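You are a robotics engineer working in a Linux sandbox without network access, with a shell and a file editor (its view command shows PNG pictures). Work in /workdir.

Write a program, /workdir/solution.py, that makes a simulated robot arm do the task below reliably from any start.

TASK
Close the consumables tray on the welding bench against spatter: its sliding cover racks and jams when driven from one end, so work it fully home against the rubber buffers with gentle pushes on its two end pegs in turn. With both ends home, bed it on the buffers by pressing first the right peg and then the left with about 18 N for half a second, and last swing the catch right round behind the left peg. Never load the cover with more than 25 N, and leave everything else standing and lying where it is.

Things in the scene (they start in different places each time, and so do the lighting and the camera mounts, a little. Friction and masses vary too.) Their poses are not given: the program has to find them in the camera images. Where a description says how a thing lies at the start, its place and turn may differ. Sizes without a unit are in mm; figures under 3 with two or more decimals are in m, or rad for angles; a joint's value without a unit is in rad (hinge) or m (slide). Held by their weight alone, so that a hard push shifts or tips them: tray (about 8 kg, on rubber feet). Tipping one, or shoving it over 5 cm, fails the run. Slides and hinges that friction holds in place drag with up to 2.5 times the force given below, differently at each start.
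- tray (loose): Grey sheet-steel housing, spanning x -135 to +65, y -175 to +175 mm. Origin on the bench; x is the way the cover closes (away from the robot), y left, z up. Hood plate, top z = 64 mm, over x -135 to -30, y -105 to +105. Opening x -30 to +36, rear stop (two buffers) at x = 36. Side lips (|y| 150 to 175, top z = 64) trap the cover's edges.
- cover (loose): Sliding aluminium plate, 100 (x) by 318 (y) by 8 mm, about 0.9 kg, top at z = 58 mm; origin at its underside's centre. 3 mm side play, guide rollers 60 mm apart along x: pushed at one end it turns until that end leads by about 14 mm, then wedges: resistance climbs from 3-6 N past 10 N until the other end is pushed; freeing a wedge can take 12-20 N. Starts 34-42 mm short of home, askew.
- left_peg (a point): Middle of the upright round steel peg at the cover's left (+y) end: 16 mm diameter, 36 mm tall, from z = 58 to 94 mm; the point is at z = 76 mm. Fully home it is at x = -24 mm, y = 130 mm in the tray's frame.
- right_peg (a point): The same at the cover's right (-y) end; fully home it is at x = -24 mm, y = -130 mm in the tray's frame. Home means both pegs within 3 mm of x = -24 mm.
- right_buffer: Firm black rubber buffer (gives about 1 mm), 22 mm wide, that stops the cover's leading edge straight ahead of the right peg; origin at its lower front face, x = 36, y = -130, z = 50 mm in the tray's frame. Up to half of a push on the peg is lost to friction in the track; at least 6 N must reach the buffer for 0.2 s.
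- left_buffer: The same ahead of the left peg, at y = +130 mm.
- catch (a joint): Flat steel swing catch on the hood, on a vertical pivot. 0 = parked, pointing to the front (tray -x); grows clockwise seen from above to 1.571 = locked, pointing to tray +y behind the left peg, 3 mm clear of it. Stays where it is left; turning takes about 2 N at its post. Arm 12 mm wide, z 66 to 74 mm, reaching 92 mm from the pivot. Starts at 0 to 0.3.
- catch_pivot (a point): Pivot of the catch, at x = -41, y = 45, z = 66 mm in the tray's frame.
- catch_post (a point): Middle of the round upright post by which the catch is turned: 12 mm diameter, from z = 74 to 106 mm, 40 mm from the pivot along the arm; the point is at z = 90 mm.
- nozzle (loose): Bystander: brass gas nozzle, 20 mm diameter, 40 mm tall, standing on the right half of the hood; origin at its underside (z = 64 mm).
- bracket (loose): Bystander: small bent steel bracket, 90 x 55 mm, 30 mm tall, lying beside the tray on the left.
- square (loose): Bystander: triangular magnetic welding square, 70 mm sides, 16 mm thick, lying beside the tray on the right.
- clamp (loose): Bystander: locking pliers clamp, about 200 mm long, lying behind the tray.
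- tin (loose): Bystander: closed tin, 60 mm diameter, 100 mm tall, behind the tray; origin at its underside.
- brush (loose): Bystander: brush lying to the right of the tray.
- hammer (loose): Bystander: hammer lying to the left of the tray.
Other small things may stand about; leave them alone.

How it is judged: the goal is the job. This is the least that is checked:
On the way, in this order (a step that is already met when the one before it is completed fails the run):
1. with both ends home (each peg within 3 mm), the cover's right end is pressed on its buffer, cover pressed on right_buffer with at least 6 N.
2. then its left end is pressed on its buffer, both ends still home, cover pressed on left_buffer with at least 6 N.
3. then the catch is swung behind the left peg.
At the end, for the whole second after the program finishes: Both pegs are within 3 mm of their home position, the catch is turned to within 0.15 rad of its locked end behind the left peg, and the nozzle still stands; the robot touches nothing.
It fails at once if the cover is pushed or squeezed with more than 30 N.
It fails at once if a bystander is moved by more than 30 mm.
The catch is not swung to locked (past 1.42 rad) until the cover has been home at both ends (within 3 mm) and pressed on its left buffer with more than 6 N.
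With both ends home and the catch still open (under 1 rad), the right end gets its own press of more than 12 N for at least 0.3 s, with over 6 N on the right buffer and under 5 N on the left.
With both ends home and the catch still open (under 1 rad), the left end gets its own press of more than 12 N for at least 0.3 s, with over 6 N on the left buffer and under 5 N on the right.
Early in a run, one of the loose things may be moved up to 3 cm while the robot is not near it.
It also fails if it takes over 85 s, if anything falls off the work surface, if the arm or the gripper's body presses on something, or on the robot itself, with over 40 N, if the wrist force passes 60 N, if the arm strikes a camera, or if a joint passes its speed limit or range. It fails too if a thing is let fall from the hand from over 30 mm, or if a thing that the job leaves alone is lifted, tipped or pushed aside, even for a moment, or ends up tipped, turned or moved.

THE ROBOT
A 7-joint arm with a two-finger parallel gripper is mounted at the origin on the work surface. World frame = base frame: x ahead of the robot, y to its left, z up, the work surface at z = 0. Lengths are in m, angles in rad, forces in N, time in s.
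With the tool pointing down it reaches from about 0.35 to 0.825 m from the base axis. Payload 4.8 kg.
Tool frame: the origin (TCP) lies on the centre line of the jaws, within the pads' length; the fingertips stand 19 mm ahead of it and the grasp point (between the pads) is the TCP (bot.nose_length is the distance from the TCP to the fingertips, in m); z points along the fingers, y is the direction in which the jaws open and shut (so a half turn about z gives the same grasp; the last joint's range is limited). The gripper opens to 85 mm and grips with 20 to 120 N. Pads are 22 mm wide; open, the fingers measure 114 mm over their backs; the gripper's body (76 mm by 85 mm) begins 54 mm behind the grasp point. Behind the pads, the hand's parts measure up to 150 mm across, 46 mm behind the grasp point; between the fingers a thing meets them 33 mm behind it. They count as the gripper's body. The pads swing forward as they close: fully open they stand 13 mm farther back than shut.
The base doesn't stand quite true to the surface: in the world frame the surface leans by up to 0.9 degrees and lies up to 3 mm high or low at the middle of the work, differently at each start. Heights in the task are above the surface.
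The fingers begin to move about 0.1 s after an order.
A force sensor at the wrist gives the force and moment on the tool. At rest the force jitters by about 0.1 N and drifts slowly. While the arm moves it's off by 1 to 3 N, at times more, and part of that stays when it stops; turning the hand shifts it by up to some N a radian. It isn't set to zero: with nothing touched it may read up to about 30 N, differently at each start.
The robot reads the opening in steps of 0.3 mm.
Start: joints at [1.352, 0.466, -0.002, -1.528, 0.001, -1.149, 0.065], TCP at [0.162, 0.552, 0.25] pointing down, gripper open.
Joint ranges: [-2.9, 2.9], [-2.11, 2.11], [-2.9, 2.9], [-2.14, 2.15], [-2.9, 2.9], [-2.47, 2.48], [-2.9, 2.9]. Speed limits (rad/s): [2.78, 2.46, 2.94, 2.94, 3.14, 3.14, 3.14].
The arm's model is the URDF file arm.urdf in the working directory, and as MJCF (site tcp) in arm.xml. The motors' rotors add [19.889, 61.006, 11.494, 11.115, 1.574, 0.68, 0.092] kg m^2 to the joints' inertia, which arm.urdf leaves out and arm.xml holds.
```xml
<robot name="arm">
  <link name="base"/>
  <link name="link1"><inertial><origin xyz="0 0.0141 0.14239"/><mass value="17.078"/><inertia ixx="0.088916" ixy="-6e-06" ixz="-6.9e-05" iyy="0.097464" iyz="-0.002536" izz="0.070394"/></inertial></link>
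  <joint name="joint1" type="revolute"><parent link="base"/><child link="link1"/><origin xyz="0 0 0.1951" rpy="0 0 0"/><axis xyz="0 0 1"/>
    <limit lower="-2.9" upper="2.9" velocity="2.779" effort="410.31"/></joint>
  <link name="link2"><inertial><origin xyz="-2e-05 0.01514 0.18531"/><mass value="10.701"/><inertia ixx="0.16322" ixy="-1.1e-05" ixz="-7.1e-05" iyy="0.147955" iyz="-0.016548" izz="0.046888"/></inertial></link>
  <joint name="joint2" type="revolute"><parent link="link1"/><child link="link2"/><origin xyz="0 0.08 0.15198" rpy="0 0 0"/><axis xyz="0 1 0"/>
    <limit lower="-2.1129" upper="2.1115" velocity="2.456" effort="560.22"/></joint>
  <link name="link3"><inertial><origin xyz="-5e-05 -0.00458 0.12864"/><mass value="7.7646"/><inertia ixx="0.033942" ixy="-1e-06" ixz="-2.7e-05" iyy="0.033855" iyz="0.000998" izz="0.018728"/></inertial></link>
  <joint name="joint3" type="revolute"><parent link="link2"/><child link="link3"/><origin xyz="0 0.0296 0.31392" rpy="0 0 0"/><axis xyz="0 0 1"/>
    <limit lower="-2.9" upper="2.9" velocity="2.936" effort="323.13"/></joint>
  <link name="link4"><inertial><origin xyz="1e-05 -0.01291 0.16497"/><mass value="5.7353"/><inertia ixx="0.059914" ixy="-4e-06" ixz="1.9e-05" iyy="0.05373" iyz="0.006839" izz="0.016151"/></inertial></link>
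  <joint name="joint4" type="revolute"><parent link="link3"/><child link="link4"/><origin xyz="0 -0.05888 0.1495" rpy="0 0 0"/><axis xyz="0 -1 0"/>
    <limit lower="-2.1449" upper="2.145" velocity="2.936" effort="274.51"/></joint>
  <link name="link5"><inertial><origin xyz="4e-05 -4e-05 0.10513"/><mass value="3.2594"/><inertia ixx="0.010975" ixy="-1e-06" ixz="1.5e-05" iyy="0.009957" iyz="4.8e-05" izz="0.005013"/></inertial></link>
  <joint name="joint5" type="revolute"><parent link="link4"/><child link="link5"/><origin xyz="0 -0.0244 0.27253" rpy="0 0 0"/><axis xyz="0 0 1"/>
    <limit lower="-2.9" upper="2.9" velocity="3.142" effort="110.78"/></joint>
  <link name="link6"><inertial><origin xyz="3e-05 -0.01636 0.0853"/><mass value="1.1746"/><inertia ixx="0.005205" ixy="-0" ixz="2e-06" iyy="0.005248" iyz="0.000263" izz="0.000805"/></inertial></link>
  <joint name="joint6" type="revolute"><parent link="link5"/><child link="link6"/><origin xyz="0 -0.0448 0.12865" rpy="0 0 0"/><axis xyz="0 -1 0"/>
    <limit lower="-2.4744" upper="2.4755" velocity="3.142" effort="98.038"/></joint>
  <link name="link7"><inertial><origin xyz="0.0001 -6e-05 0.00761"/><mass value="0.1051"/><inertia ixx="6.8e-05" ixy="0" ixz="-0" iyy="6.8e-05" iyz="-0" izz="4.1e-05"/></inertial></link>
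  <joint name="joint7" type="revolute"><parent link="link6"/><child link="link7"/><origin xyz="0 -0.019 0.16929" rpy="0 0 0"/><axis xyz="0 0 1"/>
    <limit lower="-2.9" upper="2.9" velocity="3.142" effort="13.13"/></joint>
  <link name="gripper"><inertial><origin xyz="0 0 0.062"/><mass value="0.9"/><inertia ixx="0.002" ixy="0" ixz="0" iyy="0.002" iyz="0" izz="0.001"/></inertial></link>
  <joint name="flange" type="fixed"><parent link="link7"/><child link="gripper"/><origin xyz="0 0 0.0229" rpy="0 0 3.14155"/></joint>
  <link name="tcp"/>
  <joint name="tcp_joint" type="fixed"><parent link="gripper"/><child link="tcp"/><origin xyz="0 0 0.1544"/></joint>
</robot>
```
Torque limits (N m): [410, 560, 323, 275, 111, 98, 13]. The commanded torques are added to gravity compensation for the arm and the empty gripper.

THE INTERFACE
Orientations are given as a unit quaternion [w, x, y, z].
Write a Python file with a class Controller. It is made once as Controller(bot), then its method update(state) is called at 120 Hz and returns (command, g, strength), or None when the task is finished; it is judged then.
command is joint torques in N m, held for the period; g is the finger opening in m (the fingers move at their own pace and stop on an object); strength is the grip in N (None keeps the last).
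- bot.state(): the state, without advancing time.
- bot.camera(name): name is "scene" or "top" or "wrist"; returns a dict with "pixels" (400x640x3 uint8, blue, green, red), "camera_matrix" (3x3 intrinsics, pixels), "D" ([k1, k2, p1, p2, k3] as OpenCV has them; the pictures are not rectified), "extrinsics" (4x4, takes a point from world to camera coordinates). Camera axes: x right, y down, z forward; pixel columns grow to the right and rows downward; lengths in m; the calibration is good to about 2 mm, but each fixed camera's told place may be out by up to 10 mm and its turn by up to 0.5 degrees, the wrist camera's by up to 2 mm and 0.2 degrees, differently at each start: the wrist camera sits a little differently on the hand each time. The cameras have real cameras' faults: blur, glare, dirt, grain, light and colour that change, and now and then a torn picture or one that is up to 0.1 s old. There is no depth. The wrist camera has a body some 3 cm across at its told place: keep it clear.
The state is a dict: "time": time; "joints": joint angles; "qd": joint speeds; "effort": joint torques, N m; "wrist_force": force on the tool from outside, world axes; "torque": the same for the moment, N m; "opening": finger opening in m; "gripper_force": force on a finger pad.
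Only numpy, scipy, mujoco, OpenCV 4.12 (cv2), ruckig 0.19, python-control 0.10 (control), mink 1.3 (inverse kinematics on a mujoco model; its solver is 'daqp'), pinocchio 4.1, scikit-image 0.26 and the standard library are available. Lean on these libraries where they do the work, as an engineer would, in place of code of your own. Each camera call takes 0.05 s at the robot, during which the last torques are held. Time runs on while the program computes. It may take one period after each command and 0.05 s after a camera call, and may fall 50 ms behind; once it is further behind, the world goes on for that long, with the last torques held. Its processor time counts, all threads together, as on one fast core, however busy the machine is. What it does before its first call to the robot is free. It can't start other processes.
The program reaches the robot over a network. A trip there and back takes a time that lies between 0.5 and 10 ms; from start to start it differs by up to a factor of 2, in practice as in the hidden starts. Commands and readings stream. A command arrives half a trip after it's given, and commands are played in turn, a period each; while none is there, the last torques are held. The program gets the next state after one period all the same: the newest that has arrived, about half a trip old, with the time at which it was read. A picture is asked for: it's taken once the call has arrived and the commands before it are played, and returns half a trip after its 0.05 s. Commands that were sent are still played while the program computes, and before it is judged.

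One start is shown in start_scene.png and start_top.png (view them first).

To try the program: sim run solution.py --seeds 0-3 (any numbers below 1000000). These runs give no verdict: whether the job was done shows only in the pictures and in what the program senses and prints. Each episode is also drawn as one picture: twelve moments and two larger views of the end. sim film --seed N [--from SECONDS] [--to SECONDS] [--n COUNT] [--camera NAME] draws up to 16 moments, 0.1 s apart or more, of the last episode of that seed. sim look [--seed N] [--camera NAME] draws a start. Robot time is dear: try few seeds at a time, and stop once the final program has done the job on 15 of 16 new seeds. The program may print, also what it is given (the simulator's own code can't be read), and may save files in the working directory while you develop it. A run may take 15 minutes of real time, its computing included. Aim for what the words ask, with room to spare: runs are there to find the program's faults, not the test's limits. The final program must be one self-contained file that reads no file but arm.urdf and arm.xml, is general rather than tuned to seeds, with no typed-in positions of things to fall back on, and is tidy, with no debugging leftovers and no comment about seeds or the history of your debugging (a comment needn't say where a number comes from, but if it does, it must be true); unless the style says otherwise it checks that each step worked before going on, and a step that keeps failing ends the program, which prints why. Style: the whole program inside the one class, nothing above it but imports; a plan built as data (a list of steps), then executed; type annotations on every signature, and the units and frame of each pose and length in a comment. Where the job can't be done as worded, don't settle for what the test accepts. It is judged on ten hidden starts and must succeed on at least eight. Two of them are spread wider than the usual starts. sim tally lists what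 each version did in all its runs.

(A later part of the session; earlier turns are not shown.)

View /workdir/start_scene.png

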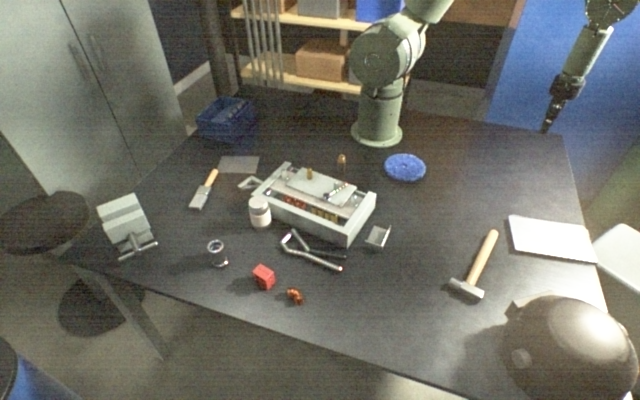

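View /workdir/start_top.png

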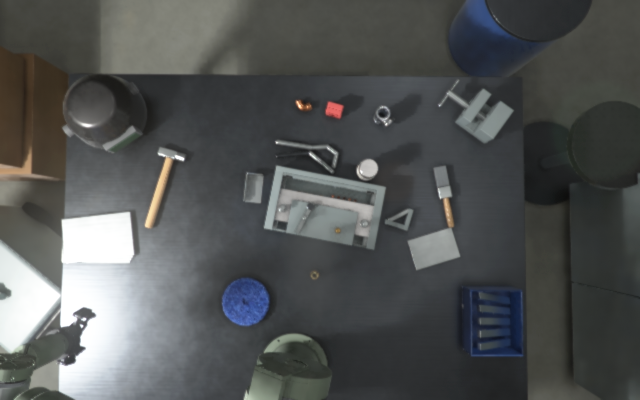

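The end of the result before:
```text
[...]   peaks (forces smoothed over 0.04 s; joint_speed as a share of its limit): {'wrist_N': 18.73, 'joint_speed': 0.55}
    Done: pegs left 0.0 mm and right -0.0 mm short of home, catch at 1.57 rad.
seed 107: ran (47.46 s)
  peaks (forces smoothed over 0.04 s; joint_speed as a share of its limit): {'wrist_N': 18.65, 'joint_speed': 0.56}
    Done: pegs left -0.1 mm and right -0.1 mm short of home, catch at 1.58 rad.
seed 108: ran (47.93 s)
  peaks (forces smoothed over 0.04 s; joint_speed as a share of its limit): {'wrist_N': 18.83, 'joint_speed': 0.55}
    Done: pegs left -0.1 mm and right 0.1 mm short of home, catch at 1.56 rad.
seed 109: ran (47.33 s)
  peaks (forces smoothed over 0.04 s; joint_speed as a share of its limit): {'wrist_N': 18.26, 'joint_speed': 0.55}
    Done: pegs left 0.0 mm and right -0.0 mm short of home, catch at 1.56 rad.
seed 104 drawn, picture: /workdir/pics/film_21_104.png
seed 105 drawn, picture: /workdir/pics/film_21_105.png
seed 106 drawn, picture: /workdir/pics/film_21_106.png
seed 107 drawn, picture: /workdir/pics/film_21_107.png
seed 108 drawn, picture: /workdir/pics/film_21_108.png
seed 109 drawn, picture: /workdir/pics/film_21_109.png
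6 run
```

```bash
cd /workdir; sim run solution.py --seeds 110-115 | grep -v printed; sim tally; python - <<'E'
import cv2,glob,numpy as np
ims=[]
for s in range(100,116):
    a=cv2.imread(glob.glob(f'pics/film_*_{s}.png')[0])
    ims.append(np.vstack([np.hstack([a[:225,:300],a[450:675,900:]]),a[675:975,:600]]))
cv2.imwrite('/tmp/a.png',np.vstack([np.hstack(ims[i:i+4]) for i in range(0,16,4)]))
E
```

View /tmp/a.png

```text
seed 110: ran (47.61 s)
  peaks (forces smoothed over 0.04 s; joint_speed as a share of its limit): {'wrist_N': 18.29, 'joint_speed': 0.55}
    Done: pegs left 0.0 mm and right -0.0 mm short of home, catch at 1.59 rad.
seed 111: ran (42.9 s)
  peaks (forces smoothed over 0.04 s; joint_speed as a share of its limit): {'wrist_N': 18.96, 'joint_speed': 0.55}
    Done: pegs left 0.0 mm and right -0.0 mm short of home, catch at 1.59 rad.
seed 112: ran (47.78 s)
  peaks (forces smoothed over 0.04 s; joint_speed as a share of its limit): {'wrist_N': 18.81, 'joint_speed': 0.55}
    Done: pegs left -0.0 mm and right -0.2 mm short of home, catch at 1.59 rad.
seed 113: ran (47.68 s)
  peaks (forces smoothed over 0.04 s; joint_speed as a share of its limit): {'wrist_N': 17.92, 'joint_speed': 0.56}
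    Done: pegs left -0.0 mm and right -0.0 mm short of home, catch at 1.56 rad.
seed 114: ran (47.48 s)
  peaks (forces smoothed over 0.04 s; joint_speed as a share of its limit): {'wrist_N': 18.53, 'joint_speed': 0.55}
    Done: pegs left -0.0 mm and right -0.0 mm short of home, catch at 1.58 rad.
seed 115: ran (47.48 s)
  peaks (forces smoothed over 0.04 s; joint_speed as a share of its limit): {'wrist_N': 18.8, 'joint_speed': 0.55}
    Done: pegs left 0.0 mm and right -0.0 mm short of home, catch at 1.59 rad.
seed 110 drawn, picture: /workdir/pics/film_27_110.png
seed 111 drawn, picture: /workdir/pics/film_27_111.png
seed 112 drawn, picture: /workdir/pics/film_27_112.png
seed 113 drawn, picture: /workdir/pics/film_27_113.png
seed 114 drawn, picture: /workdir/pics/film_27_114.png
seed 115 drawn, picture: /workdir/pics/film_27_115.png
6 run
version 1, dev/probe.py: 1 runs, on seeds 1; peak wrist force 0 N, highest fall 0 mm, largest shift of a thing to be left alone 0 mm
version 2, dev/collect.py: 2 runs, on seeds 1-2; peak wrist force 0 N, highest fall 0 mm, largest shift of a thing to be left alone 0 mm
version 3, dev/collect.py: 1 runs, on seeds 1; peak wrist force 5 N, highest fall 0 mm, largest shift of a thing to be left alone 0 mm
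version 4, dev/logged.py: 1 runs, on seeds 1; peak wrist force 24 N, highest fall 0 mm, largest shift of a thing to be left alone 0 mm
version 5, dev/logged.py: 2 runs, on seeds 2-3; peak wrist force 25 N, highest fall 0 mm, largest shift of a thing to be left alone 0 mm
version 6, dev/logged.py: 2 runs, on seeds 4-5; peak wrist force 19 N, highest fall 0 mm, largest shift of a thing to be left alone 0 mm
version 7, dev/stress.py: 2 runs, on seeds 6-7; peak wrist force 21 N, highest fall 0 mm, largest shift of a thing to be left alone 0 mm
version 8, solution.py as it stands: 16 runs, on seeds 100-115; peak wrist force 19 N, highest fall 0 mm, largest shift of a thing to be left alone 0 mm
```

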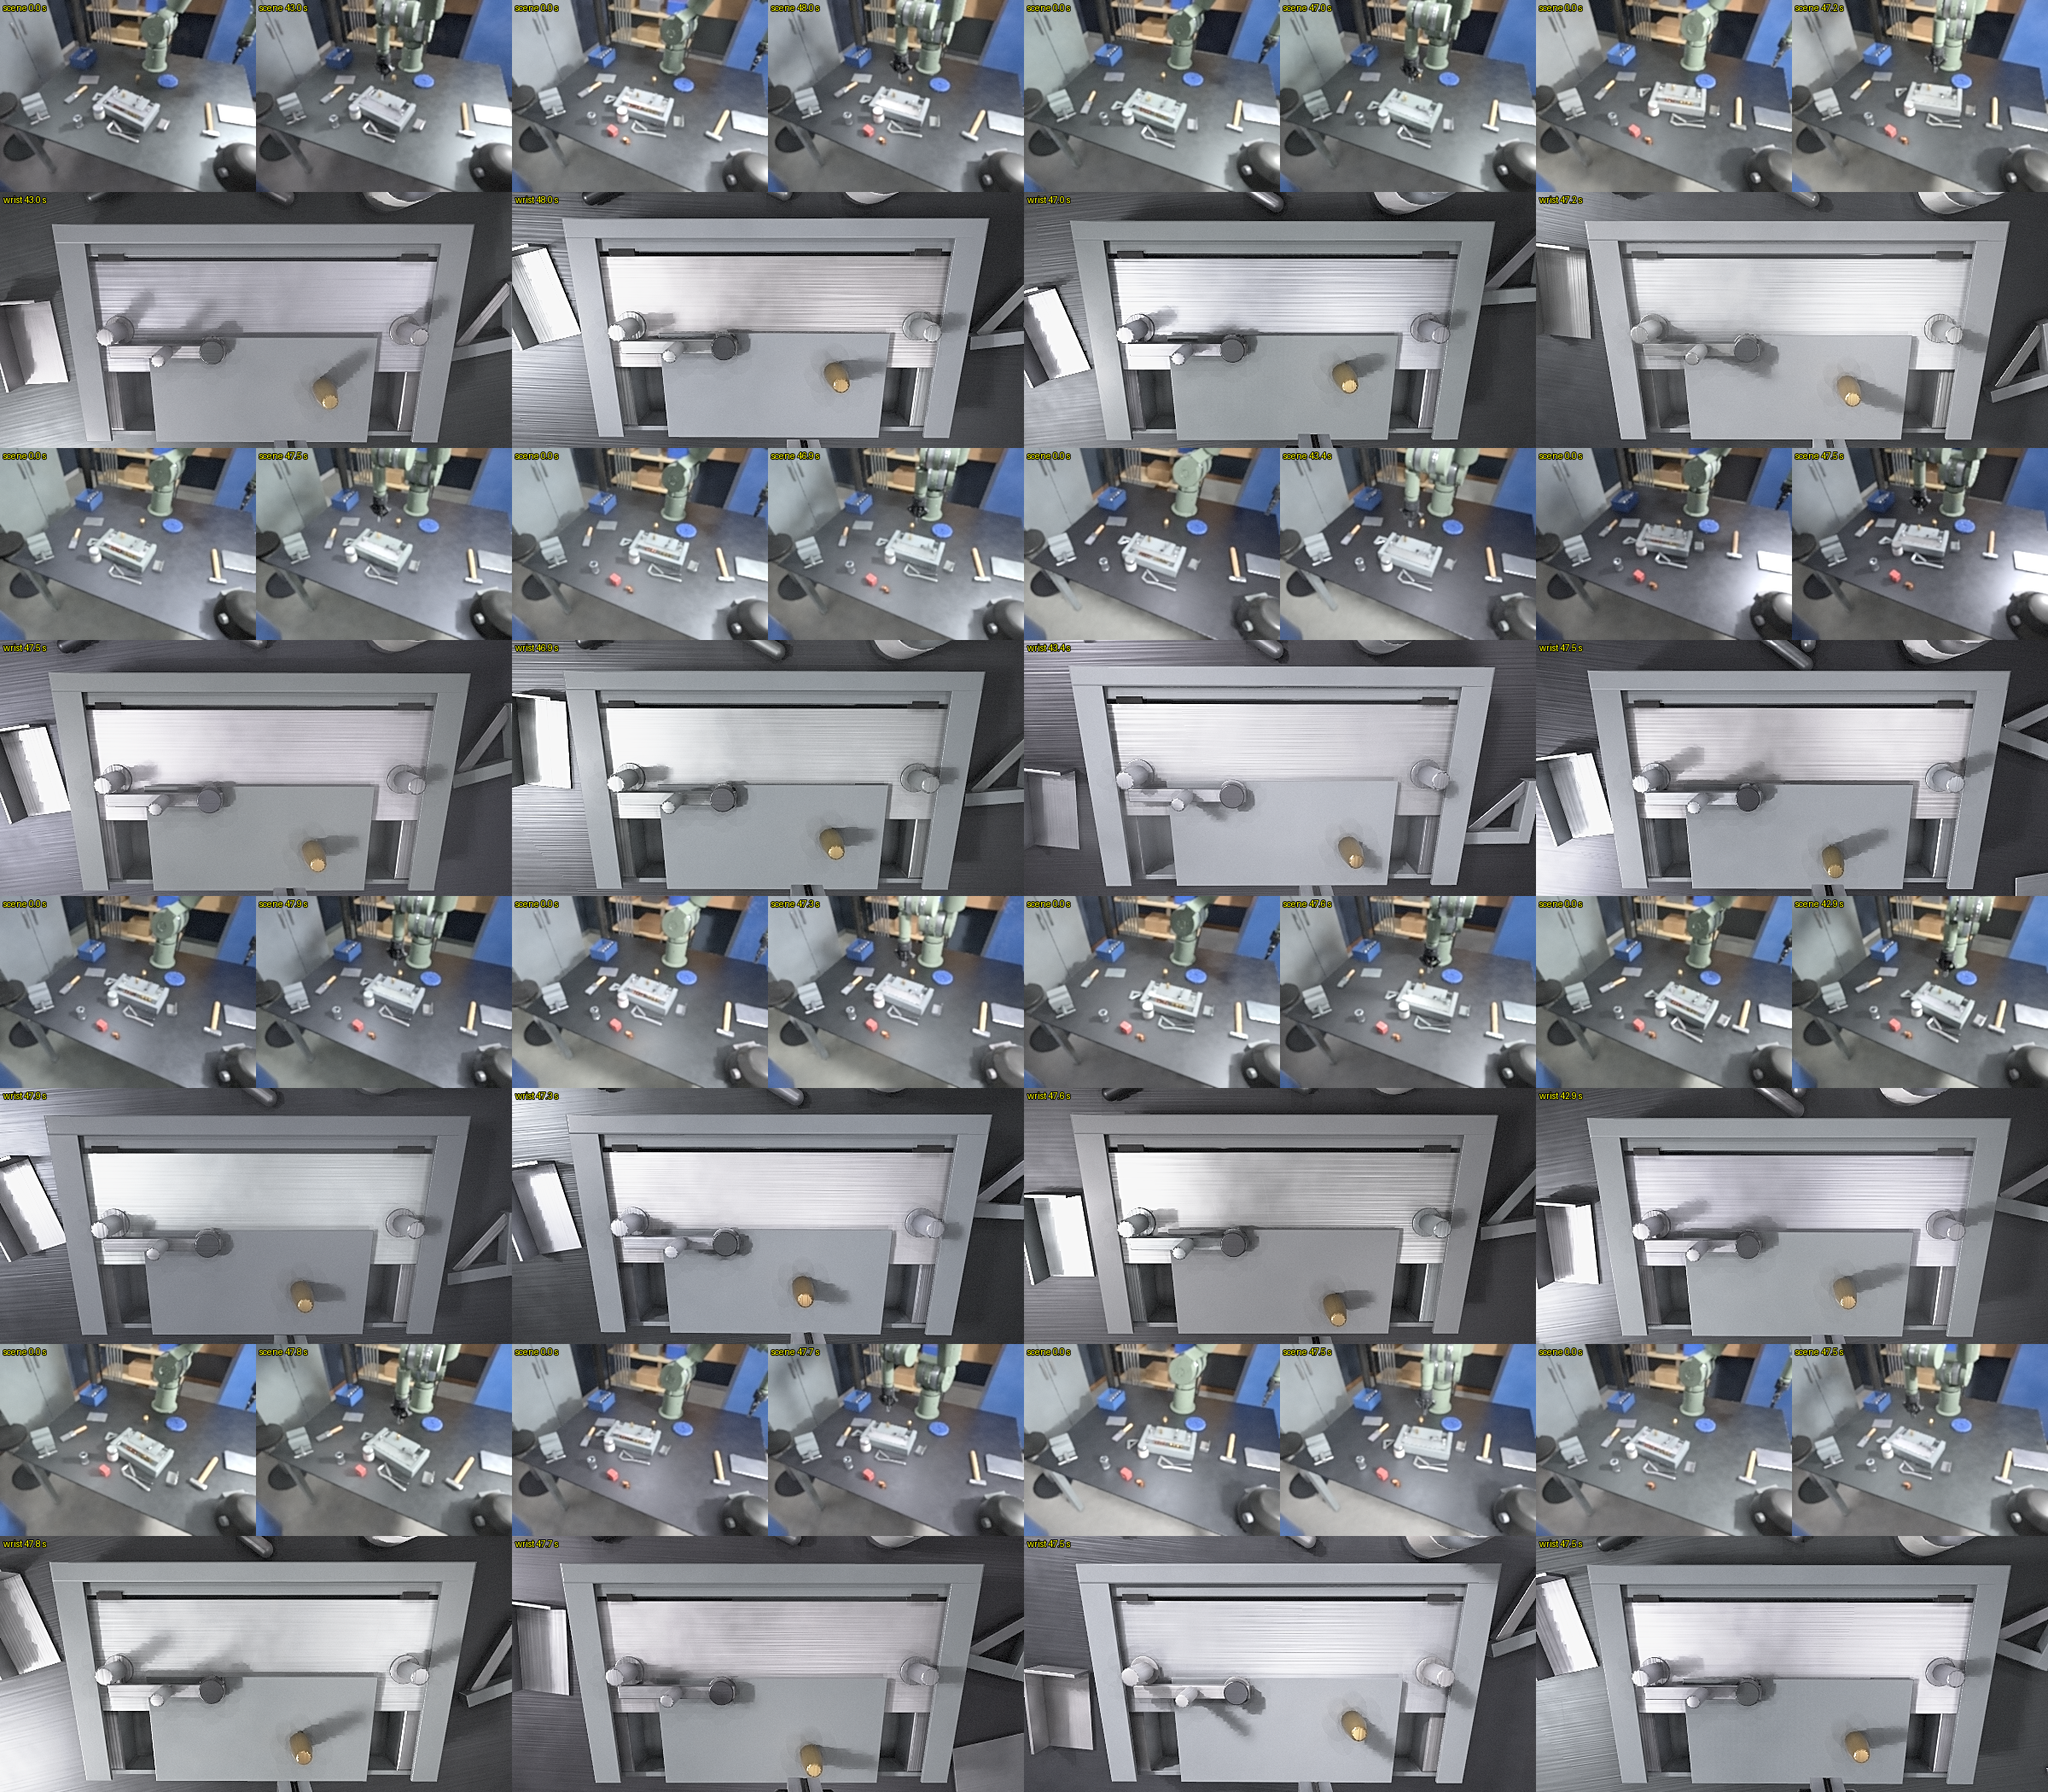

